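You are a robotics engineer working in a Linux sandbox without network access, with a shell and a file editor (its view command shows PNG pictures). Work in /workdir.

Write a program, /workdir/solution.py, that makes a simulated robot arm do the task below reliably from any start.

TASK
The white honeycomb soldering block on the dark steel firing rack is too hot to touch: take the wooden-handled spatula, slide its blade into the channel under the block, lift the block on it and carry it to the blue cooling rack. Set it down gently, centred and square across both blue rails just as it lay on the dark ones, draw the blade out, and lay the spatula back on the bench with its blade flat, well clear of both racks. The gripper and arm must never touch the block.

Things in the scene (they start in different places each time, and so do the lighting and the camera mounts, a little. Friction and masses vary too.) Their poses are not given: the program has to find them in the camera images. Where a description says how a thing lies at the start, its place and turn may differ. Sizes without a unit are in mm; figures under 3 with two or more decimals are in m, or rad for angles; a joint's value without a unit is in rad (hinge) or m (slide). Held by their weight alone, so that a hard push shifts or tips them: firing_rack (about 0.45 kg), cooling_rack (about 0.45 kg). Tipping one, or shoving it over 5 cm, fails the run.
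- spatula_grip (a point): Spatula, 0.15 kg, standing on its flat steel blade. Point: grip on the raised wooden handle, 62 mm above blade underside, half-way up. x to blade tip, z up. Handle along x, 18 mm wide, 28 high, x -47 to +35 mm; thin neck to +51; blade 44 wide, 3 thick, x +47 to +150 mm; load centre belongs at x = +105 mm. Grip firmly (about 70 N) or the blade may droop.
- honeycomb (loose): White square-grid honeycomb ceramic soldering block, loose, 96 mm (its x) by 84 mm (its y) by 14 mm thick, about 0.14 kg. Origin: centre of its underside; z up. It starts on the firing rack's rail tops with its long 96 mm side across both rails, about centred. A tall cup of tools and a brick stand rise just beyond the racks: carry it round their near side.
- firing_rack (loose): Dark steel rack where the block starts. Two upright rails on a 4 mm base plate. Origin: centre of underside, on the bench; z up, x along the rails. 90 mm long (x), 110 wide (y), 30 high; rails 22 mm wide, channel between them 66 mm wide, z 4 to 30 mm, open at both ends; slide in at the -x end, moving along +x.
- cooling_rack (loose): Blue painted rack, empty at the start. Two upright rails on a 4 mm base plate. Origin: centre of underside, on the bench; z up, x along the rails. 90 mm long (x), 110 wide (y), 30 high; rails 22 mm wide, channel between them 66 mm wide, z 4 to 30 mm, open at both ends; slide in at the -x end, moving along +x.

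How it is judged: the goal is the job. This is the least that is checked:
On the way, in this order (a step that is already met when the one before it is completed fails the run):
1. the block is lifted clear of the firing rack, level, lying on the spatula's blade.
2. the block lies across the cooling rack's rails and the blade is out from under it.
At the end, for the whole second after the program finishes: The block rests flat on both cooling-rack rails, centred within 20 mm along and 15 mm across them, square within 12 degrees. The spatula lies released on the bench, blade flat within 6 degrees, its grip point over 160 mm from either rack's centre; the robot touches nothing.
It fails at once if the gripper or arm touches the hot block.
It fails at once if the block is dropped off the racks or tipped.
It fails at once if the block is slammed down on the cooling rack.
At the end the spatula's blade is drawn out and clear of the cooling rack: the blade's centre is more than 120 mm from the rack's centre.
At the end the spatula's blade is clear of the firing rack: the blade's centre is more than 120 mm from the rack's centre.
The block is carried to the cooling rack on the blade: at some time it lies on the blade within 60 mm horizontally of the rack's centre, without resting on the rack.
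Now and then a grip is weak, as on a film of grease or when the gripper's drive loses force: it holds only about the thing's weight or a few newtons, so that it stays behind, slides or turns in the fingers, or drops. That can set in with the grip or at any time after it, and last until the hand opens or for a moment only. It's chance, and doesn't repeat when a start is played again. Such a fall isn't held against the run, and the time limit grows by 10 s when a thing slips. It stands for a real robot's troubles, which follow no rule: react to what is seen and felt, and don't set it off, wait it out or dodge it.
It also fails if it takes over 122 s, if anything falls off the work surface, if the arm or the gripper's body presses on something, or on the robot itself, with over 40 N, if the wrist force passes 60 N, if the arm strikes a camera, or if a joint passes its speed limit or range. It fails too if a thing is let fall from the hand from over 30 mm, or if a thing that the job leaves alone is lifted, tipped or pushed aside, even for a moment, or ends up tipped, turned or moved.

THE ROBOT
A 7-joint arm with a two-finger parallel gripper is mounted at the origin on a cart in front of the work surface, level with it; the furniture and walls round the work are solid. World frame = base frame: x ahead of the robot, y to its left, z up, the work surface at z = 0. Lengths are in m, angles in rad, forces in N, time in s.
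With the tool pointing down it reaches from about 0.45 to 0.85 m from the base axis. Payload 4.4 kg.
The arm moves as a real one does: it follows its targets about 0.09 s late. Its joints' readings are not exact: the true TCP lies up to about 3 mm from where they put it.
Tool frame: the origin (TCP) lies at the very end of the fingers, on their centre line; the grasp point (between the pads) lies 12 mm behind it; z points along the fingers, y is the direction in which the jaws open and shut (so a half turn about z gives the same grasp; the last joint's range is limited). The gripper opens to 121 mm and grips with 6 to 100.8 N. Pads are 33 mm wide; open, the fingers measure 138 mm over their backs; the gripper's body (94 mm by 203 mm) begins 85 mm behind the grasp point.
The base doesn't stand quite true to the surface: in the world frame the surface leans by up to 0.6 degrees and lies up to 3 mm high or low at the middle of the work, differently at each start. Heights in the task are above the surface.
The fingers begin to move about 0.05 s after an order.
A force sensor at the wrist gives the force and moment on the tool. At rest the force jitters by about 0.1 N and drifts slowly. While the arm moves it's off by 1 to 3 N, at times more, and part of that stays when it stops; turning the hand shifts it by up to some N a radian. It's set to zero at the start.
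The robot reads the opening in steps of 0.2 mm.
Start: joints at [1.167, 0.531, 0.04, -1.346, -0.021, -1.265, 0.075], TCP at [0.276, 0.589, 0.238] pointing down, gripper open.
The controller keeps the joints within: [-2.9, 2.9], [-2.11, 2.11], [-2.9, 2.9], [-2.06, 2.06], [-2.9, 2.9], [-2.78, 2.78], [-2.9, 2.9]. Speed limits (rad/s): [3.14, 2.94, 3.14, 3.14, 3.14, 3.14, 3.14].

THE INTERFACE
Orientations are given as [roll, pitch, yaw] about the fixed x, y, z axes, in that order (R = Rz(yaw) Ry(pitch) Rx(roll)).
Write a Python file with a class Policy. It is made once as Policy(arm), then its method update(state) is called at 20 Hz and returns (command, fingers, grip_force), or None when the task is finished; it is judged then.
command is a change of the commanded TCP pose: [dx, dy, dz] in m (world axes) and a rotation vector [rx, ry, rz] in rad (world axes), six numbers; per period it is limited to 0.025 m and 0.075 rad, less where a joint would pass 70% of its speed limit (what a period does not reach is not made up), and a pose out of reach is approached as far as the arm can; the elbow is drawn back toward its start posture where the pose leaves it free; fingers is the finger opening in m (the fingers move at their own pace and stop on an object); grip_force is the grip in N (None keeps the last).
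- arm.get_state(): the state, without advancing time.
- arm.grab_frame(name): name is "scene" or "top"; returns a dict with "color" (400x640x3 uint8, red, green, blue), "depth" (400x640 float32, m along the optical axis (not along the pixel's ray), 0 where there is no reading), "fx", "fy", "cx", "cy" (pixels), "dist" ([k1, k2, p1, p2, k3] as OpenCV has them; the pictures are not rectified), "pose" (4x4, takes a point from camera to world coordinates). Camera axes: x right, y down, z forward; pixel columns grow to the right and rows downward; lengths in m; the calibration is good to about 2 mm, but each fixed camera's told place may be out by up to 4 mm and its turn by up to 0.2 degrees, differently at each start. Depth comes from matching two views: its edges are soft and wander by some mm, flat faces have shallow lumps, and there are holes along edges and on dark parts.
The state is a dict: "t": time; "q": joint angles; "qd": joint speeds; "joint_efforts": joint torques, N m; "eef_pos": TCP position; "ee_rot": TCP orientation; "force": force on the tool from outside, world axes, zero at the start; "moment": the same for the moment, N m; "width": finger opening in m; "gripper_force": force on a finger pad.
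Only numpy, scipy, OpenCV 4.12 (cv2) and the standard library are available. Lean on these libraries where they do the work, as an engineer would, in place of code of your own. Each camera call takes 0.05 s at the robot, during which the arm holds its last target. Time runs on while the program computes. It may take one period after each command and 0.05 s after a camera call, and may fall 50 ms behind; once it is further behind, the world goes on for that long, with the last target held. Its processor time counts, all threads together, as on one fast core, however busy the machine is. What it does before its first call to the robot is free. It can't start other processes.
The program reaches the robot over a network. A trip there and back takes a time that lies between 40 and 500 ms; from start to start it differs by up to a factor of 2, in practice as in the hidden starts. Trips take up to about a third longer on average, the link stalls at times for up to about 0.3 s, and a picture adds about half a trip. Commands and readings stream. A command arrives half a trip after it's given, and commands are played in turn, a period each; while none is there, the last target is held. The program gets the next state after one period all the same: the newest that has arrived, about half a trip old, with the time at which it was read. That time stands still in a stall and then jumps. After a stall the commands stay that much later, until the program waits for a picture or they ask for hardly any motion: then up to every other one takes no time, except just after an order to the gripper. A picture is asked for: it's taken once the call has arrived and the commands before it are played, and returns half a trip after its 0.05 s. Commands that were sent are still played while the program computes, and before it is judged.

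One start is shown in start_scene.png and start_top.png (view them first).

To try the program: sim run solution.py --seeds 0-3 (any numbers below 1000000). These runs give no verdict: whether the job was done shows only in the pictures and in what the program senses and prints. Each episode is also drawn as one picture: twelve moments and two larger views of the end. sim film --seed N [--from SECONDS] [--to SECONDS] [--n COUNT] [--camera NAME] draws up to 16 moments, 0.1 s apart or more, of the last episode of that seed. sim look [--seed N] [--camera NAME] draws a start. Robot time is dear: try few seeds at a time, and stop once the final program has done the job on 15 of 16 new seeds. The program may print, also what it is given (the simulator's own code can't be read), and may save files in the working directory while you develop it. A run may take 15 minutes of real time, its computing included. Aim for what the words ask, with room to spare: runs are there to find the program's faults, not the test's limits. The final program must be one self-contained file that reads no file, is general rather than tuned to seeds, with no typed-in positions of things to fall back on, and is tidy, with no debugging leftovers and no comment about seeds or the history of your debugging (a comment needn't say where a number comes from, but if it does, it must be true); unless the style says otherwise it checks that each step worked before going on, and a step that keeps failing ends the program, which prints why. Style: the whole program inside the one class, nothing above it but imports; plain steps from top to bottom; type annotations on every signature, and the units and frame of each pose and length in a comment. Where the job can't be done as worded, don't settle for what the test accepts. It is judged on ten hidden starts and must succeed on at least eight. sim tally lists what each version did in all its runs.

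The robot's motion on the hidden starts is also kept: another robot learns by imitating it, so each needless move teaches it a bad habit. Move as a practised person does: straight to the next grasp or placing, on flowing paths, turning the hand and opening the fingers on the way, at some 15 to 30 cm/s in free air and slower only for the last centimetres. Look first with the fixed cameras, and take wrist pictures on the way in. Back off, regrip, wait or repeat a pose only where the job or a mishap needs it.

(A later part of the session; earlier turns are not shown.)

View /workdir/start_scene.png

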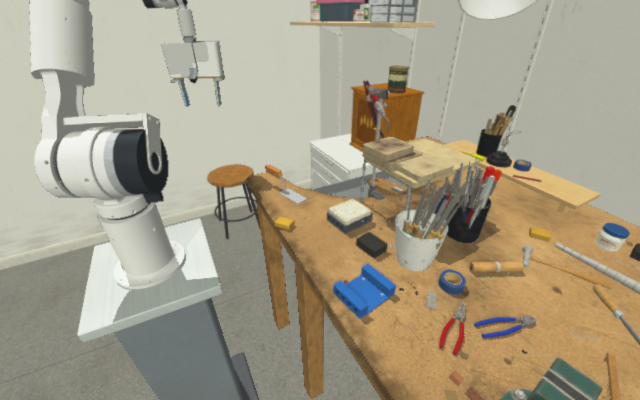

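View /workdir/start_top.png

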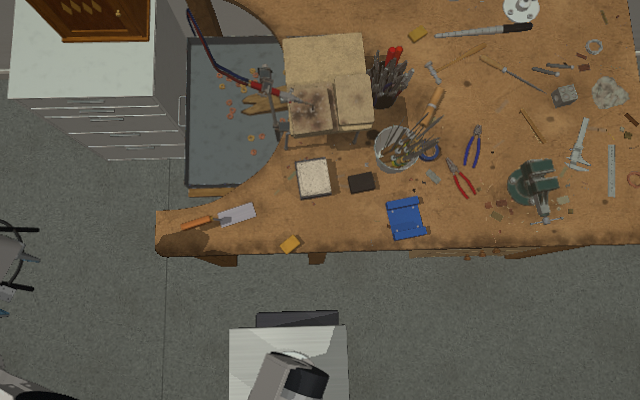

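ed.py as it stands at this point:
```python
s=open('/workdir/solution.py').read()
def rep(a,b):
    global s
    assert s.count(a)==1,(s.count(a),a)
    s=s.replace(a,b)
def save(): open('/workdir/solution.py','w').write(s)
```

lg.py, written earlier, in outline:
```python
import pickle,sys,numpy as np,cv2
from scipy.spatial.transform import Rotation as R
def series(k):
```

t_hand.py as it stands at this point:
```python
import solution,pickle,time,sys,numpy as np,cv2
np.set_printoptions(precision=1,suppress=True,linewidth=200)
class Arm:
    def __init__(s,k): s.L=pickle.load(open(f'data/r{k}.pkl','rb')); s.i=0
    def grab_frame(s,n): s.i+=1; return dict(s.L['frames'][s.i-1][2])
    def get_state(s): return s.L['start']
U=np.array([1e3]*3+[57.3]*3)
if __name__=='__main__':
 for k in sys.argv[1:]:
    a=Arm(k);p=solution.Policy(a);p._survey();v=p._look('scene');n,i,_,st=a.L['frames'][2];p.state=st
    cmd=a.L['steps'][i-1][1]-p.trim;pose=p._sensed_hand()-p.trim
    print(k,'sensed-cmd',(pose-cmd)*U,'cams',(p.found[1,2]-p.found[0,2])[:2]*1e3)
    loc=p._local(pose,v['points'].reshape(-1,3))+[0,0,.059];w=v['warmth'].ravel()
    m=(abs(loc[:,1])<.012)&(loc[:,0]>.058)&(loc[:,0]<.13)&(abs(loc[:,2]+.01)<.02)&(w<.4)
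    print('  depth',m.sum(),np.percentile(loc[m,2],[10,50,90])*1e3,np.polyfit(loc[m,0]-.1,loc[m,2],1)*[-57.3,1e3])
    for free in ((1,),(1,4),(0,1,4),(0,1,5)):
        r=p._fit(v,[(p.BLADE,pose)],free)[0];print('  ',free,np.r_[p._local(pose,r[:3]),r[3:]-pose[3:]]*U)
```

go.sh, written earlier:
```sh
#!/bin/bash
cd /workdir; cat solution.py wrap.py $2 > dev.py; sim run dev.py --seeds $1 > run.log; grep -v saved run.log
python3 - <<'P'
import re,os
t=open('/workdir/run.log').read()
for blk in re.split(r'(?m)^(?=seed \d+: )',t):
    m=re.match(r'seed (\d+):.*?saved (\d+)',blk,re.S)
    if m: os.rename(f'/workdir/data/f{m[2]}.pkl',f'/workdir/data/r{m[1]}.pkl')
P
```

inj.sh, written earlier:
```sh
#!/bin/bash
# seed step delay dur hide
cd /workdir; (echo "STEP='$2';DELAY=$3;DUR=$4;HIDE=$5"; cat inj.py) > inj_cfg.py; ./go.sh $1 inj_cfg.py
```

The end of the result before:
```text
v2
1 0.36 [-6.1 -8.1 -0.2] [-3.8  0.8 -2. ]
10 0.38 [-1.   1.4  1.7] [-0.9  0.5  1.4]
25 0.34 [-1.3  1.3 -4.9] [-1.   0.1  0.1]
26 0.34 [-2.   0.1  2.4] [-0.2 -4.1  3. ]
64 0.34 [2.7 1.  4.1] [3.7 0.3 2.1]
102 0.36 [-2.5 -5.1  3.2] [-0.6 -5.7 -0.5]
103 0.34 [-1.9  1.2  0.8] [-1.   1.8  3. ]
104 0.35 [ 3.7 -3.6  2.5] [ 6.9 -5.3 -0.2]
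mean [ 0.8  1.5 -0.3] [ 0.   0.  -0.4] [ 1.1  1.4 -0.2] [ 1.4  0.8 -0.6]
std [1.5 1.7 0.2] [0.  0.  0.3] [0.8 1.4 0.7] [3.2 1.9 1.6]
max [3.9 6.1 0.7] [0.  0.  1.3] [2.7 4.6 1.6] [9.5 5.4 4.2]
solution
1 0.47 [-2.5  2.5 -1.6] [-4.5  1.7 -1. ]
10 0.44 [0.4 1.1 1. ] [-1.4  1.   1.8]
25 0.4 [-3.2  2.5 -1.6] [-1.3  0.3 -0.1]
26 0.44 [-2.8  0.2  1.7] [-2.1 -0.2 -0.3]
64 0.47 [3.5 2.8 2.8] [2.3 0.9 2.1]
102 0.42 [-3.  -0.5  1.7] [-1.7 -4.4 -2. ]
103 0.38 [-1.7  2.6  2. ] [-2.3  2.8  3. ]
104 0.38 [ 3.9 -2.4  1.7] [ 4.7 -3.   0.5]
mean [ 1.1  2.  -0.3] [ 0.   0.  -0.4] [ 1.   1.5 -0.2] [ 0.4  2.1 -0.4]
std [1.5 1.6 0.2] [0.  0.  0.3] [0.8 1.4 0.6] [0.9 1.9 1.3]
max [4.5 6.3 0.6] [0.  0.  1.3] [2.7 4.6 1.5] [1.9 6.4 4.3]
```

```bash
cd /workdir; sed -n 1,300p solution.py; awk 'length>130{print FILENAME": "FNR": "length}' solution.py; wc -l solution.py
```

```text
import itertools
from collections import deque
from collections.abc import Callable, Generator, Iterator, Sequence
from typing import Any

import cv2
import numpy as np
from scipy import ndimage, optimize, spatial, special
from scipy.spatial.transform import Rotation


class Policy:
    """Carries the hot block from the firing rack to the cooling rack on the spatula.

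    Units are m, rad, s, N and N m. A pose is [x, y, z, roll, pitch, yaw]. Unless a comment says
    otherwise, poses and points are in the bench frame: the world frame, levelled so that the
    measured work surface is z = 0. The spatula's frame lies at its grip point (x to the tip, z up;
    positive pitch is tip down). The hand's frame lies at the grasp point (x toward the blade,
    z up the fingers). The frames of racks and block lie at the centre of their undersides
    (x along the rails, pointing the way the blade goes in).
    """

    Array = np.ndarray
    Box = Sequence[tuple[float, float]]  # x, y and z ranges, m
    View = dict[str, Any]  # a camera frame, with "pose" and "points" in the bench frame
    Path = list[tuple[Array, float]]  # spatula poses, each with the speed (m/s) at which to go there
    Order = tuple[Array, float, float]  # TCP change (world), finger opening, grip force
    Steps = Iterator[Order]

    # Shapes, as boxes in the thing's own frame, m.
    BLADE = ((0.047, 0.150), (-0.022, 0.022), (-0.062, -0.059))
    HANDLE = ((-0.047, 0.035), (-0.009, 0.009), (-0.014, 0.014))
    BLOCK = ((-0.042, 0.042), (-0.048, 0.048), (0.0, 0.014))
    PLATE = ((-0.045, 0.045), (-0.055, 0.055), (0.0, 0.004))
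    RACK = (PLATE, ((-0.045, 0.045), (-0.055, -0.033), (0.0, 0.030)), ((-0.045, 0.045), (0.033, 0.055), (0.0, 0.030)))
    LOAD = ((0.063, 0.147), (-0.048, 0.048), (-0.059, -0.045))  # the carried block, spatula frame
    LOAD_COLUMN = ((0.0, 0.150), (-0.050, 0.050), (-0.062, 0.300))  # the space over it, spatula frame
    BODY = ((-0.047, 0.047), (-0.102, 0.102), (0.085, 0.210))  # the gripper's body, hand frame
    LOAD_POINT = np.array([0.105, 0.0, -0.062])  # blade underside below the load, spatula frame
    TIP = np.array([0.150, 0.0, -0.062])  # blade underside at the tip, spatula frame

    # Heights above the bench, m.
    GRIP_Z = 0.062  # grip point of the standing spatula
    RAIL_Z = 0.030  # rail tops
    CHANNEL_Z = 0.0155  # blade underside, midway up the channel
    TALL_Z = 0.060  # things above this are gone round, things below it are gone over

    # The arm, m: TCP, force sensor and wrist centre along the hand's z; shoulder, world frame.
    TCP_Z, SENSOR_Z, WRIST_Z = -0.012, 0.235, 0.364
    SHOULDER = np.array([0.0, 0.0, 0.287])
    HAND_MASS_MOMENT = 0.165  # hand's mass times its distance from the sensor, kg m

    # The height map: corner (m, bench frame), cells along x and y, cell size (m).
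    MAP_ORIGIN, MAP_SHAPE, CELL = np.array([0.25, -0.65]), (140, 290), 0.004

    PERIOD = 0.05  # s
    FAST, BRISK, SLIDE, SLOW, GENTLE = 0.25, 0.21, 0.10, 0.04, 0.02  # m/s
    TURN_SPEED = 0.7  # rad/s
    BLEND = np.hanning(11)[1:-1]  # weights, one a period, that round off corners, starts and stops
    OPENING = 0.055  # m
    FIRM, LIGHT = 75.0, 20.0  # grip, N
    MAX_DROOP = 0.11  # rad; a blade that hangs lower than this is gripped afresh
    ATTEMPTS = 5

    class Stop(Exception):
        """The job can't go on."""

    class Mishap(Exception):
        """A step went wrong in a way that may be put right."""

    def __init__(self, arm: Any) -> None:
        self.arm = arm
        self.state = arm.get_state()
        self.cameras: dict[str, dict[str, np.ndarray]] = {}
        self.fingers, self.force = self.state["width"], self.FIRM
        self.holding = False  # the spatula has been gripped
        self.loaded = False  # the block lies on the blade
        self.delivered = False  # the block lies where it belongs
        self.alert = True  # an unexpected load interrupts the motion
        self.under_block = False  # the last reading had the blade in a channel
        self.readings: deque[tuple[float, np.ndarray, float]] = deque(maxlen=3)  # time, hand pose, pitching moment
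        self.surprises = deque([0.0] * 3, maxlen=3)  # see _weigh
        self.steady = 0  # readings in a row with the load as expected
        self.moment_bias, self.moment_doubt = 0.0, 0.05  # N m
        self.steps = self._job()

    def update(self, state: dict[str, Any]) -> Order | None:
        self.state = state
        try:
            return next(self.steps, None)
        except self.Stop as reason:
            print(f"Stopped: {reason}.")
            return None

    # ------------------------------------------------------------------ The job

    def _job(self) -> Steps:
        self._survey()
        for _ in range(self.ATTEMPTS):
            try:
                if not self.holding and not (self.delivered and self._rack_margin(self.spatula) > 0.02):
                    yield from self._take_spatula()
                if not self.delivered:
                    if not self.loaded:
                        yield from self._scoop_block()
                    yield from self._deliver_block()
                if self.holding:
                    yield from self._put_down(self._plan_rest(final=True), self.FAST, self.FIRM)
                yield from self._finish()
                return
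            except self.Mishap as mishap:
                print(f"At {self.state['t']:.1f} s {mishap}.")
                yield from self._recover()
        raise self.Stop(f"the job went wrong {self.ATTEMPTS} times")

    def _take_spatula(self) -> Steps:
        """Reach for the handle, opening and turning on the way, grip it and lift it off the bench."""
        self.trim[4] = self.lean
        self.fingers, self.force = self.OPENING, self.FIRM
        if not self._at_handle():
            yield from self._move([(self._raised(self.spatula, 0.07), self.FAST), (self._raised(self.spatula, 0.02), self.BRISK)])
        yield from self._move([(self.spatula, self.SLIDE)])
        yield from self._settle()
        self.fingers = 0.0
        yield from self._pause(0.35)
        yield from self._move([(self._raised(self.spatula, 0.016), self.SLOW)])
        yield from self._feel_weight(lambda: self._handle_in_hand() and self._pads_firm(), "the spatula did not come up")
        self.holding = True

    def _scoop_block(self) -> Steps:
        """Line the blade up with the channel, slide it under the block and lift the block off the rails."""
        rack = self._nearest_rack(self.block)
        along, across, _ = self._local(rack, self.block[:3])
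        turn = self.block[5] - rack[5]
        # The block's offset on its rack is shared out between the two channels, to spare their clearance.
        seat = self._seat(rack, along, np.clip(across / 2, -0.004, 0.004), np.clip(turn / 2, -0.04, 0.04))
        lane = self._plan_lane(rack, seat)
        yield from self._move(self._plan_travel(lane[0], self.FAST))
        yield from self._settle()
        yield from self._true_up_blade()
        yield from self._move([(pose, self.SLIDE) for pose in lane])
        self._note_load(seat)
        yield from self._move([(self._blade_at(seat, 0.019), self.GENTLE), (self._blade_at(seat, 0.043), self.SLOW)])
        yield from self._feel_weight(lambda: self.loaded, "the block did not come up")
        self._mark(rack, self.PLATE, self.RAIL_Z)

    def _deliver_block(self) -> Steps:
        """Carry the block to the cooling rack, let it down on the rails and draw the blade out."""
        along, across, turn = self.load
        seat = self._seat(self.cooling, -along, np.clip(-across, -0.006, 0.006), np.clip(-turn, -0.07, 0.07))
        yield from self._move(self._plan_travel(self._blade_at(seat, 0.043), self.BRISK, loaded=True))
        yield from self._unload(self.cooling, seat)
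        self.delivered = True

    def _unload(self, rack: Array, seat: Array) -> Steps:
        """Sink the blade into the rack's channel, so that the rails take the block, and draw it out."""
        yield from self._move([(self._blade_at(seat, 0.034), self.SLOW), (self._blade_at(seat, 0.022), self.GENTLE)])
        lane = self._plan_lane(rack, seat)
        yield from self._move([(seat, self.SLOW)] + [(pose, self.SLIDE) for pose in lane[-2::-1]])
        self._mark(rack, self.PLATE, self.RAIL_Z + self.BLOCK[2][1])

    def _put_down(self, spot: Array, speed: float, force: float) -> Steps:
        """Take the spatula to a pose on the bench, land it with that grip force, and open the fingers."""
        if np.linalg.norm((self.targets[-1] - self.trim - spot)[:2]) > 0.005:
            yield from self._move(self._plan_travel(self._raised(spot, 0.015), speed, self.loaded))
        self.force = force
        yield from self._move([(self._raised(spot, 0.0005), self.SLOW)])
        yield from self._settle()
        self.spatula, self.holding, self.fingers = spot, False, self.OPENING
        yield from self._pause(0.25)

    def _finish(self) -> Steps:
        """Lift the hand off the handle, and make sure from above that block and spatula lie as they should."""
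        if self._at_handle():
            yield from self._move([(self._raised(self.targets[-1] - self.trim, 0.06), self.BRISK)])
        yield from self._settle()
        top = self._look("top")
        droop = self._measure_droop(top, self.spatula, self.BLADE)
        if not self._locate_block(top) or not self.delivered:
            raise self.Mishap("the block does not lie centred on the cooling rack")
        if droop is None or abs(droop) > 0.08:
            raise self.Mishap("the spatula does not stand where it was laid")
        along, across, _ = self._local(self.cooling, self.block[:3]) * 1000
        turn = np.degrees(self.block[5] - self.cooling[5])
        print(f"Done: the block is {along:.1f} mm along, {across:.1f} mm across and {turn:.1f} deg off the rack's centre.")

    # ------------------------------------------------------------------ Putting a mishap right

    def _recover(self) -> Steps:
        """Stop, find out how things lie, and go on with the same grip if it is sound, else with a new one."""
        self.alert = False
        yield from self._brake()
        self.holding = self.fingers == 0 and self._handle_in_hand()
        if self.holding:
            if self.loaded:
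                self._check_load(self._look("scene"))
            yield from self._leave_rack()
            self.alert = yield from self._examine_grip()
            if self.alert:
                return
            if self._handle_in_hand():
                yield from self._put_down(self._plan_rest(final=False), self.SLIDE, self.LIGHT)
        self.holding, self.fingers = False, self.OPENING
        yield from self._pause(0.2)
        yield from self._find_things_again()
        self.moment_doubt, self.alert = 0.1, True

    def _check_load(self, scene: View) -> None:
        """Find out whether the block is on a rack's rails or still on the blade, and where."""
        if self._locate_block(scene):
            return
        self.trim[4] -= self._measure_droop(scene, self._spatula_in_hand(), self.LOAD) or 0.0
        points = self._local(self._spatula_in_hand(), scene["points"][np.abs(scene["warmth"] - 0.3) < 0.45])
        top_face = points[self._gap(((0.05, 0.25), (-0.08, 0.08), (-0.049, -0.041)), points) == 0]  # spatula frame
        if len(top_face) > 100:
            self.load[:2] = np.median(top_face - self.LOAD_POINT, axis=0)[:2]
        if len(top_face) <= 100 or not self._load_is_safe():
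            raise self.Stop("the block has slid off the blade, and it is too hot to pick up")

    def _leave_rack(self) -> Steps:
        """If the blade is in a rack's channel or the block over its rails, leave the block there and back out."""
        pose = self._spatula_in_hand()
        point = self._place(self._pitched(pose, -pose[4]), self.LOAD_POINT)
        rack = self._nearest_rack(point)
        along, across, height = self._local(rack, point)
        if self.loaded and np.hypot(along, across) < 0.04:
            seat = self._seat(rack, -self.load[0], 0.0, 0.0)
            yield from self._move([(self._blade_at(seat, height), self.SLOW)])
            yield from self._unload(rack, seat)
        elif not self.loaded and rack is self._nearest_rack(self.block) and -0.10 < along < 0.05 and abs(across) < 0.025:
            lane = self._plan_lane(rack, self._seat(rack, 0.0, 0.0, 0.0))
            level = [self._seat(rack, along, 0.0, 0.0)] if along > -0.015 else []
            behind = [key for key in lane[1:-1] if self._local(pose, key[:3])[0] < 0]
            yield from self._move([(key, self.SLOW) for key in level + behind + lane[:1]])
        else:
            return
        yield from self._settle()
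        self.loaded = self.under_block = False

    def _examine_grip(self) -> Generator[Order, None, bool]:
        """Allow for the blade's droop; returns whether all is fit to go on with the same grip."""
        scene = self._look("scene")
        droop = self._measure_droop(scene, self._spatula_in_hand(), self.LOAD if self.loaded else self.BLADE)
        yield from self._pause(0.3)
        if droop is None:
            return False
        self.trim[4] -= max(droop, 0.0)
        bears_load = self.steady > 1 and self._handle_in_hand() and self._pads_firm()
        if not bears_load or self.lean - self.trim[4] > self.MAX_DROOP or self._cooling_rack_moved(scene):
            return False
        return self.loaded or self._locate_block(scene)

    def _find_things_again(self) -> Steps:
        """Locate the block and the free spatula, from the side or else, with the arm drawn aside, from above."""
        scene = self._look("scene")
        seen = self._locate_block(scene) and (self.loaded or self._locate_spatula(scene)) and not self._cooling_rack_moved(scene)
        if seen and self._at_handle():
            return
        lifted = self._blade_at(self.hand, 0.09)
        yield from self._move([(lifted, self.BRISK)])
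        if not seen:
            aside = np.r_[(self.home[:2] + self.first_spatula[:2]) / 2, lifted[2:]]
            yield from self._move(self._plan_travel(aside, self.FAST))
            yield from self._settle()
            top = self._look("top")
            if not self._locate_block(top):
                raise self.Stop("the block lies neither on a rack nor on the blade, and it is too hot to pick up")
            if not (self.loaded or self._locate_spatula(top)):
                raise self.Stop("the spatula is not standing on the bench")
            if self.loaded or self._nearest_rack(self.block) is not self.cooling:
                self._locate_cooling_rack(top)
        yield from self._move(self._plan_travel(self._raised(self.spatula, 0.09), self.FAST))

    # ------------------------------------------------------------------ Seeing

    def _survey(self) -> None:
        """Find the bench and everything on it, averaging the two cameras' views."""
        top, scene = self._look("top"), self._look("scene")
        frames = np.array([camera["bench"] for camera in self.cameras.values()])
        self.bench_turn = Rotation.from_matrix(frames[:, :3, :3]).mean()  # bench frame to world frame
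        self.bench_shift = frames[:, :3, 3].mean(0)
        self.hand = self.home = self.last_hand = self._sensed_hand()  # commanded hand pose
        self.targets = deque([self.hand] * len(self.BLEND), maxlen=len(self.BLEND))

        # The racks are entered from the hand's side, and their rails run within 45 degrees of each other.
        self.cooling = self._detect_cooling_rack(top, self.hand[5])
        block = None if self.cooling is None else self._detect_block(top, self.RAIL_Z, self.cooling[5])
        if block is None:
            raise self.Stop("the cooling rack or the block is not in sight")
        self.firing = self._raised(block, -self.RAIL_Z)
        spatula = self._detect_spatula(top)
        if spatula is None:
            raise self.Stop("the spatula is not in sight")
        groups = [([self.BLADE], spatula)], [(self.RACK, self.cooling)], [(self.RACK, self.firing), ([self.BLOCK], block)]
        found = np.array([np.vstack([self._match(view, parts) for parts in groups]) for view in (top, scene)])
        self.spatula, self.cooling, self.firing, self.block = found.mean(0)
        self.first_spatula = self.spatula

        # Shift each camera so that its later pictures agree with the average.
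        for camera, view, poses in zip(self.cameras.values(), (top, scene), found):
solution.py: 470: 131
solution.py: 599: 136
848 solution.py
```

```bash
cd /workdir; python3 - <<'E'
from ed import *
import ed
def span(a,b,new):
    t=ed.s;i=t.index(a);j=t.index(b,i);ed.s=t[:i]+new+t[j:]
span('''        """Lift the hand off the handle, and''',"        along, across, _ = self._local(self.cooling",'''        """Lift the hand off the handle, and make sure that block and spatula lie as they should."""
        if self._at_handle():
            yield from self._move([(self._raised(self.targets[-1] - self.trim, 0.06), self.BRISK)])
        yield from self._settle()
        for view in map(self._look, ("top", "scene")):  # the side view only if the arm hides something from above
            droop = self._measure_droop(view, self.spatula, self.BLADE)
            if self._locate_block(view) and self.delivered and droop is not None and abs(droop) < 0.08:
                break
        else:
            raise self.Mishap("the block or the spatula does not lie as it was laid")
''')
rep('''        yield from self._move([(pose, self.SLIDE) for pose in lane])
        self._note_load(seat)
''','''        self._note_load(seat)
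        yield from self._move([(pose, self.SLIDE) for pose in lane])
''')
save()
E
./go.sh 100; ./go.sh 71; ./go.sh 38-39; ./go.sh 12; ./inj.sh 102 _deliver_block -1 0 0 >/dev/null 2>&1 || true
```

```text
seed 100: ran (20.52 s, 0.46 s of it while the program computed)
  peaks (forces smoothed over 0.04 s; joint_speed as a share of its limit): {'wrist_N': 3.41, 'joint_speed': 0.47}
  printed:
    Done: the block is 2.1 mm along, -5.1 mm across and 0.9 deg off the rack's centre.
seed 100 drawn, picture: /workdir/pics/film_36_100.png
1 run
seed 71: ran (19.78 s, 0.32 s of it while the program computed)
  peaks (forces smoothed over 0.04 s; joint_speed as a share of its limit): {'wrist_N': 3.82, 'joint_speed': 0.23}
  printed:
    Done: the block is 2.4 mm along, -0.9 mm across and -0.4 deg off the rack's centre.
seed 71 drawn, picture: /workdir/pics/film_37_71.png
1 run
seed 38: ran (19.01 s, 0.48 s of it while the program computed)
  peaks (forces smoothed over 0.04 s; joint_speed as a share of its limit): {'wrist_N': 4.34, 'joint_speed': 0.26}
  printed:
    Done: the block is 2.2 mm along, -2.1 mm across and 0.4 deg off the rack's centre.
seed 39: ran (19.61 s, 0.47 s of it while the program computed)
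  peaks (forces smoothed over 0.04 s; joint_speed as a share of its limit): {'wrist_N': 16.16, 'joint_speed': 0.33}
  printed:
    Done: the block is -0.8 mm along, 0.8 mm across and -0.2 deg off the rack's centre.
seed 38 drawn, picture: /workdir/pics/film_39_38.png
seed 39 drawn, picture: /workdir/pics/film_39_39.png
2 run
seed 12: ran (19.58 s, 0.38 s of it while the program computed)
  peaks (forces smoothed over 0.04 s; joint_speed as a share of its limit): {'wrist_N': 4.83, 'joint_speed': 0.3}
  printed:
    Done: the block is -2.9 mm along, 1.5 mm across and -0.6 deg off the rack's centre.
seed 12 drawn, picture: /workdir/pics/film_40_12.png
1 run
```

```bash
cd /workdir; cat run.log; python3 lg.py 100 39; python3 - <<'E'
from lg import *
from scipy.spatial import cKDTree
for k in (100,39,71,38,12,102):
    L,d=series(k);C=d['C'];u=np.linspace(0,len(C)-1,len(C)*30);D=np.c_[[np.interp(u,np.arange(len(C)),C[:,i]) for i in range(6)]].T
    e,i=cKDTree(D[:,:3]).query(d['H'][:,:3]);print(k,'max off path mm',(e.max()*1e3).round(1),'at',d['t'][e.argmax()],'trim',(d['tr'][-1]*[1e3,1e3,1e3,57,57,57]).round(1),'lean',round(L['vars']['lean']*57.3),'load',(L['vars']['load']*[1e3,1e3,57]).round(1),'Fmax at',d['t'][np.linalg.norm(d['F'],axis=1).argmax()])
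E
```

View /workdir/pics/g.png

```text
seed 102: ran (17.88 s, 0.28 s of it while the program computed)
  peaks (forces smoothed over 0.04 s; joint_speed as a share of its limit): {'wrist_N': 3.49, 'joint_speed': 0.24}
  printed:
    Done: the block is 0.6 mm along, -0.9 mm across and 1.8 deg off the rack's centre.
    saved 1864394986
seed 102 drawn, picture: /workdir/pics/film_41_102.png
1 run
100 end err [ 1.1  0.6 51.7  3.9  0.1 -0.3] [('top', 0, 0.41), ('scene', 0, 1.0), ('scene', 105, 7.22), ('top', 304, 17.79), ('scene', 305, 18.44), ('top', 305, 19.03)]
39 end err [ 0.9  0.5 39.6  3.1  0.4  0.3] [('top', 0, 0.37), ('scene', 0, 0.95), ('scene', 118, 7.72), ('top', 295, 17.09), ('scene', 296, 17.65), ('top', 296, 18.16)]
100 max off path mm 1.8 at 12.675 trim [ -2.8   0.2   0.    0.  -27.9   0. ] lean -28 load [-0.   2.  -0.1] Fmax at 10.675
39 max off path mm 2.6 at 7.1 trim [-5.   0.1  0.   0.  -2.9  0. ] lean 0 load [-0.   1.3 -1. ] Fmax at 15.975
71 max off path mm 4.5 at 11.5417 trim [ -0.5  -0.1   0.    0.  -27.9   0. ] lean -28 load [-0.   1.3 -0.5] Fmax at 9.8417
38 max off path mm 2.4 at 9.9917 trim [ -3.9  -0.2   0.    0.  -15.9   0. ] lean -16 load [-0.  -1.3  0.7] Fmax at 10.45
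12 max off path mm 2.8 at 5.7333 trim [-0.  0.  0.  0.  0.  0.] lean 0 load [ 0.  -1.5 -1.1] Fmax at 4.0833
102 max off path mm 1.5 at 5.3583 trim [ -2.9   0.1   0.    0.  -11.9   0. ] lean -12 load [ 0.  -1.2 -0.1] Fmax at 10.4083
```

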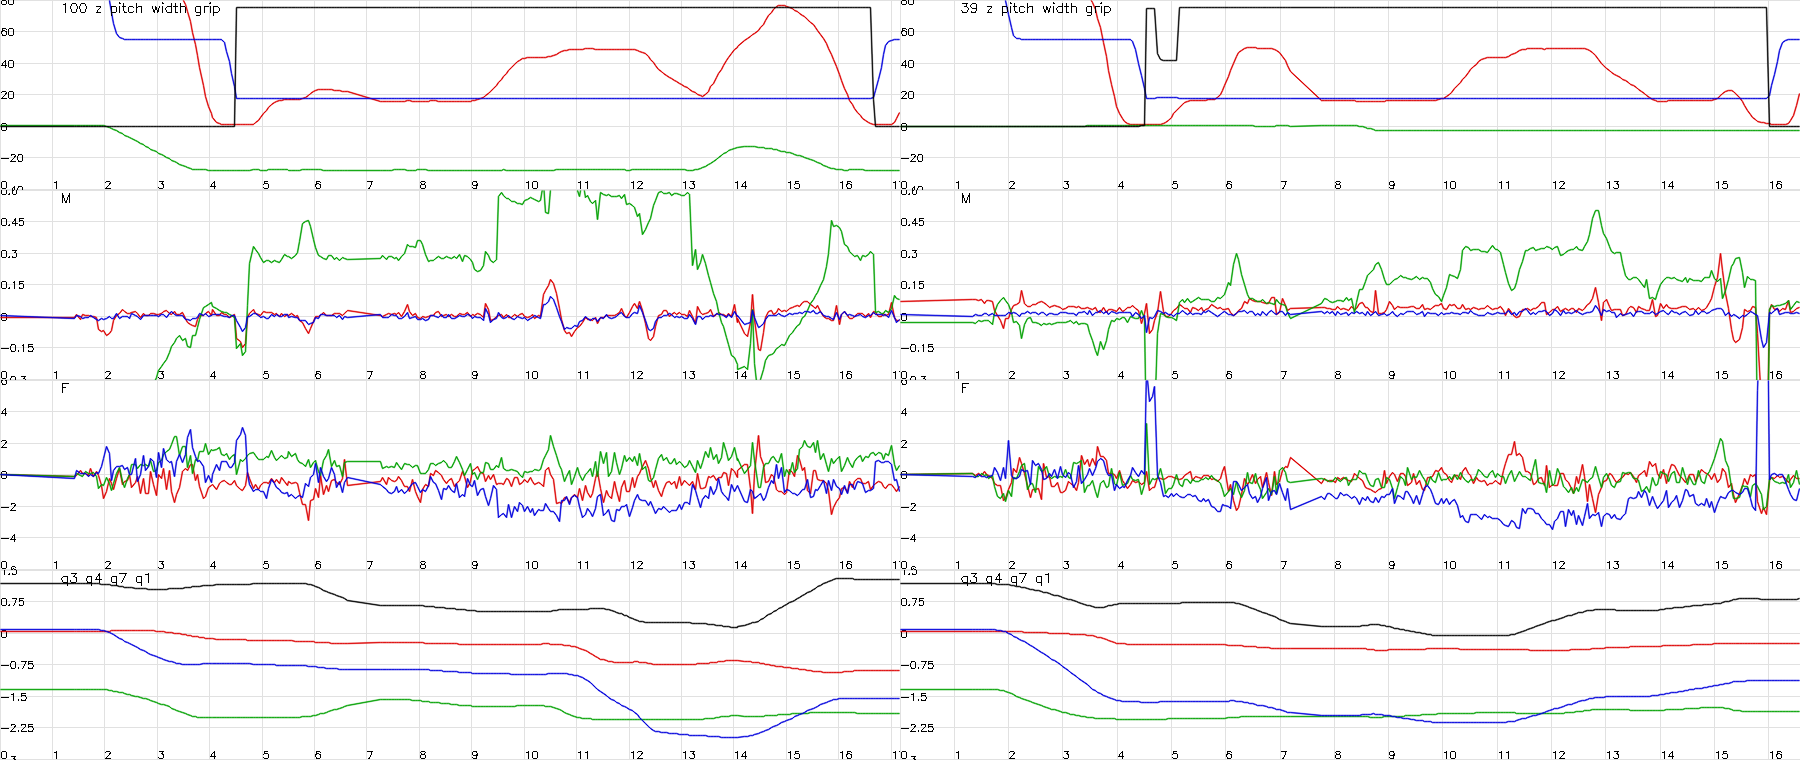

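```bash
cd /workdir; python3 - <<'E'
from ed import *
rep("self._put_down(self._plan_rest(final=True), self.FAST, self.FIRM)","self._put_down(self._plan_rest(final=True), self.FAST)")
rep("self._put_down(self._plan_rest(final=False), self.SLIDE, self.LIGHT)","self._put_down(self._plan_rest(final=False), self.SLIDE)")
rep("speed: float, force: float)","speed: float)")
rep("land it with that grip force, and open the fingers.","ease the grip so that it can settle flat, and let go.")
rep('''        self.force = force
''','''        yield from self._move([(self._raised(spot, 0.002), self.SLOW)])
        self.holding, self.force = False, self.LIGHT
''')
rep("self.spatula, self.holding, self.fingers = spot, False, self.OPENING","self.spatula, self.fingers = spot, self.OPENING")
save()
E
cat > t_e.py <<'E'
from t_hand import *
for k in sys.argv[1:]:
    a=Arm(k);p=solution.Policy(a);p._survey();V=a.L['vars'];a.i=len(a.L['frames'])-2;r=[]
    for n in('scene','top'):
        v=p._look(n);s=p._match(v,[([p.BLADE],V['spatula'])])[0];r.append(np.r_[p._local(V['spatula'],s[:3])[:2]*1e3,(s[5]-V['spatula'][5])*57.3])
    print(k,'trim',round(V['trim'][0]*1e3,1),'rest resid (along, across, yaw) scene/top',*r,'margin',round(float(p._rack_margin(s))*1e3))
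E
python3 t_e.py 100 39 71 38 12 102 103 104
```

```text
100 trim -2.8 rest resid (along, across, yaw) scene/top [-0.1  2.7 -0.7] [-0.7  0.4 -0.3] margin 52
39 trim -5.0 rest resid (along, across, yaw) scene/top [-1.5  3.5 -0.4] [-2.7  2.6 -0.4] margin 57
71 trim -0.5 rest resid (along, across, yaw) scene/top [-0.1  4.3 -1.5] [ 0.9  2.7 -0.6] margin 48
38 trim -3.9 rest resid (along, across, yaw) scene/top [-0.4  1.2 -0.9] [ 0.9  0.5 -0.5] margin 50
12 trim -0.0 rest resid (along, across, yaw) scene/top [-6.   5.6 -1.1] [-0.4  4.9 -0.4] margin 52
102 trim -2.9 rest resid (along, across, yaw) scene/top [-1.2  2.4 -0.7] [ 0.4  1.1 -0.5] margin 55
103 trim 1.3 rest resid (along, across, yaw) scene/top [-0.7  4.  -0.2] [0.9 3.6 0.1] margin 51
104 trim 2.7 rest resid (along, across, yaw) scene/top [ 1.5  5.4 -0.8] [ 1.7  4.6 -0.6] margin 52
```

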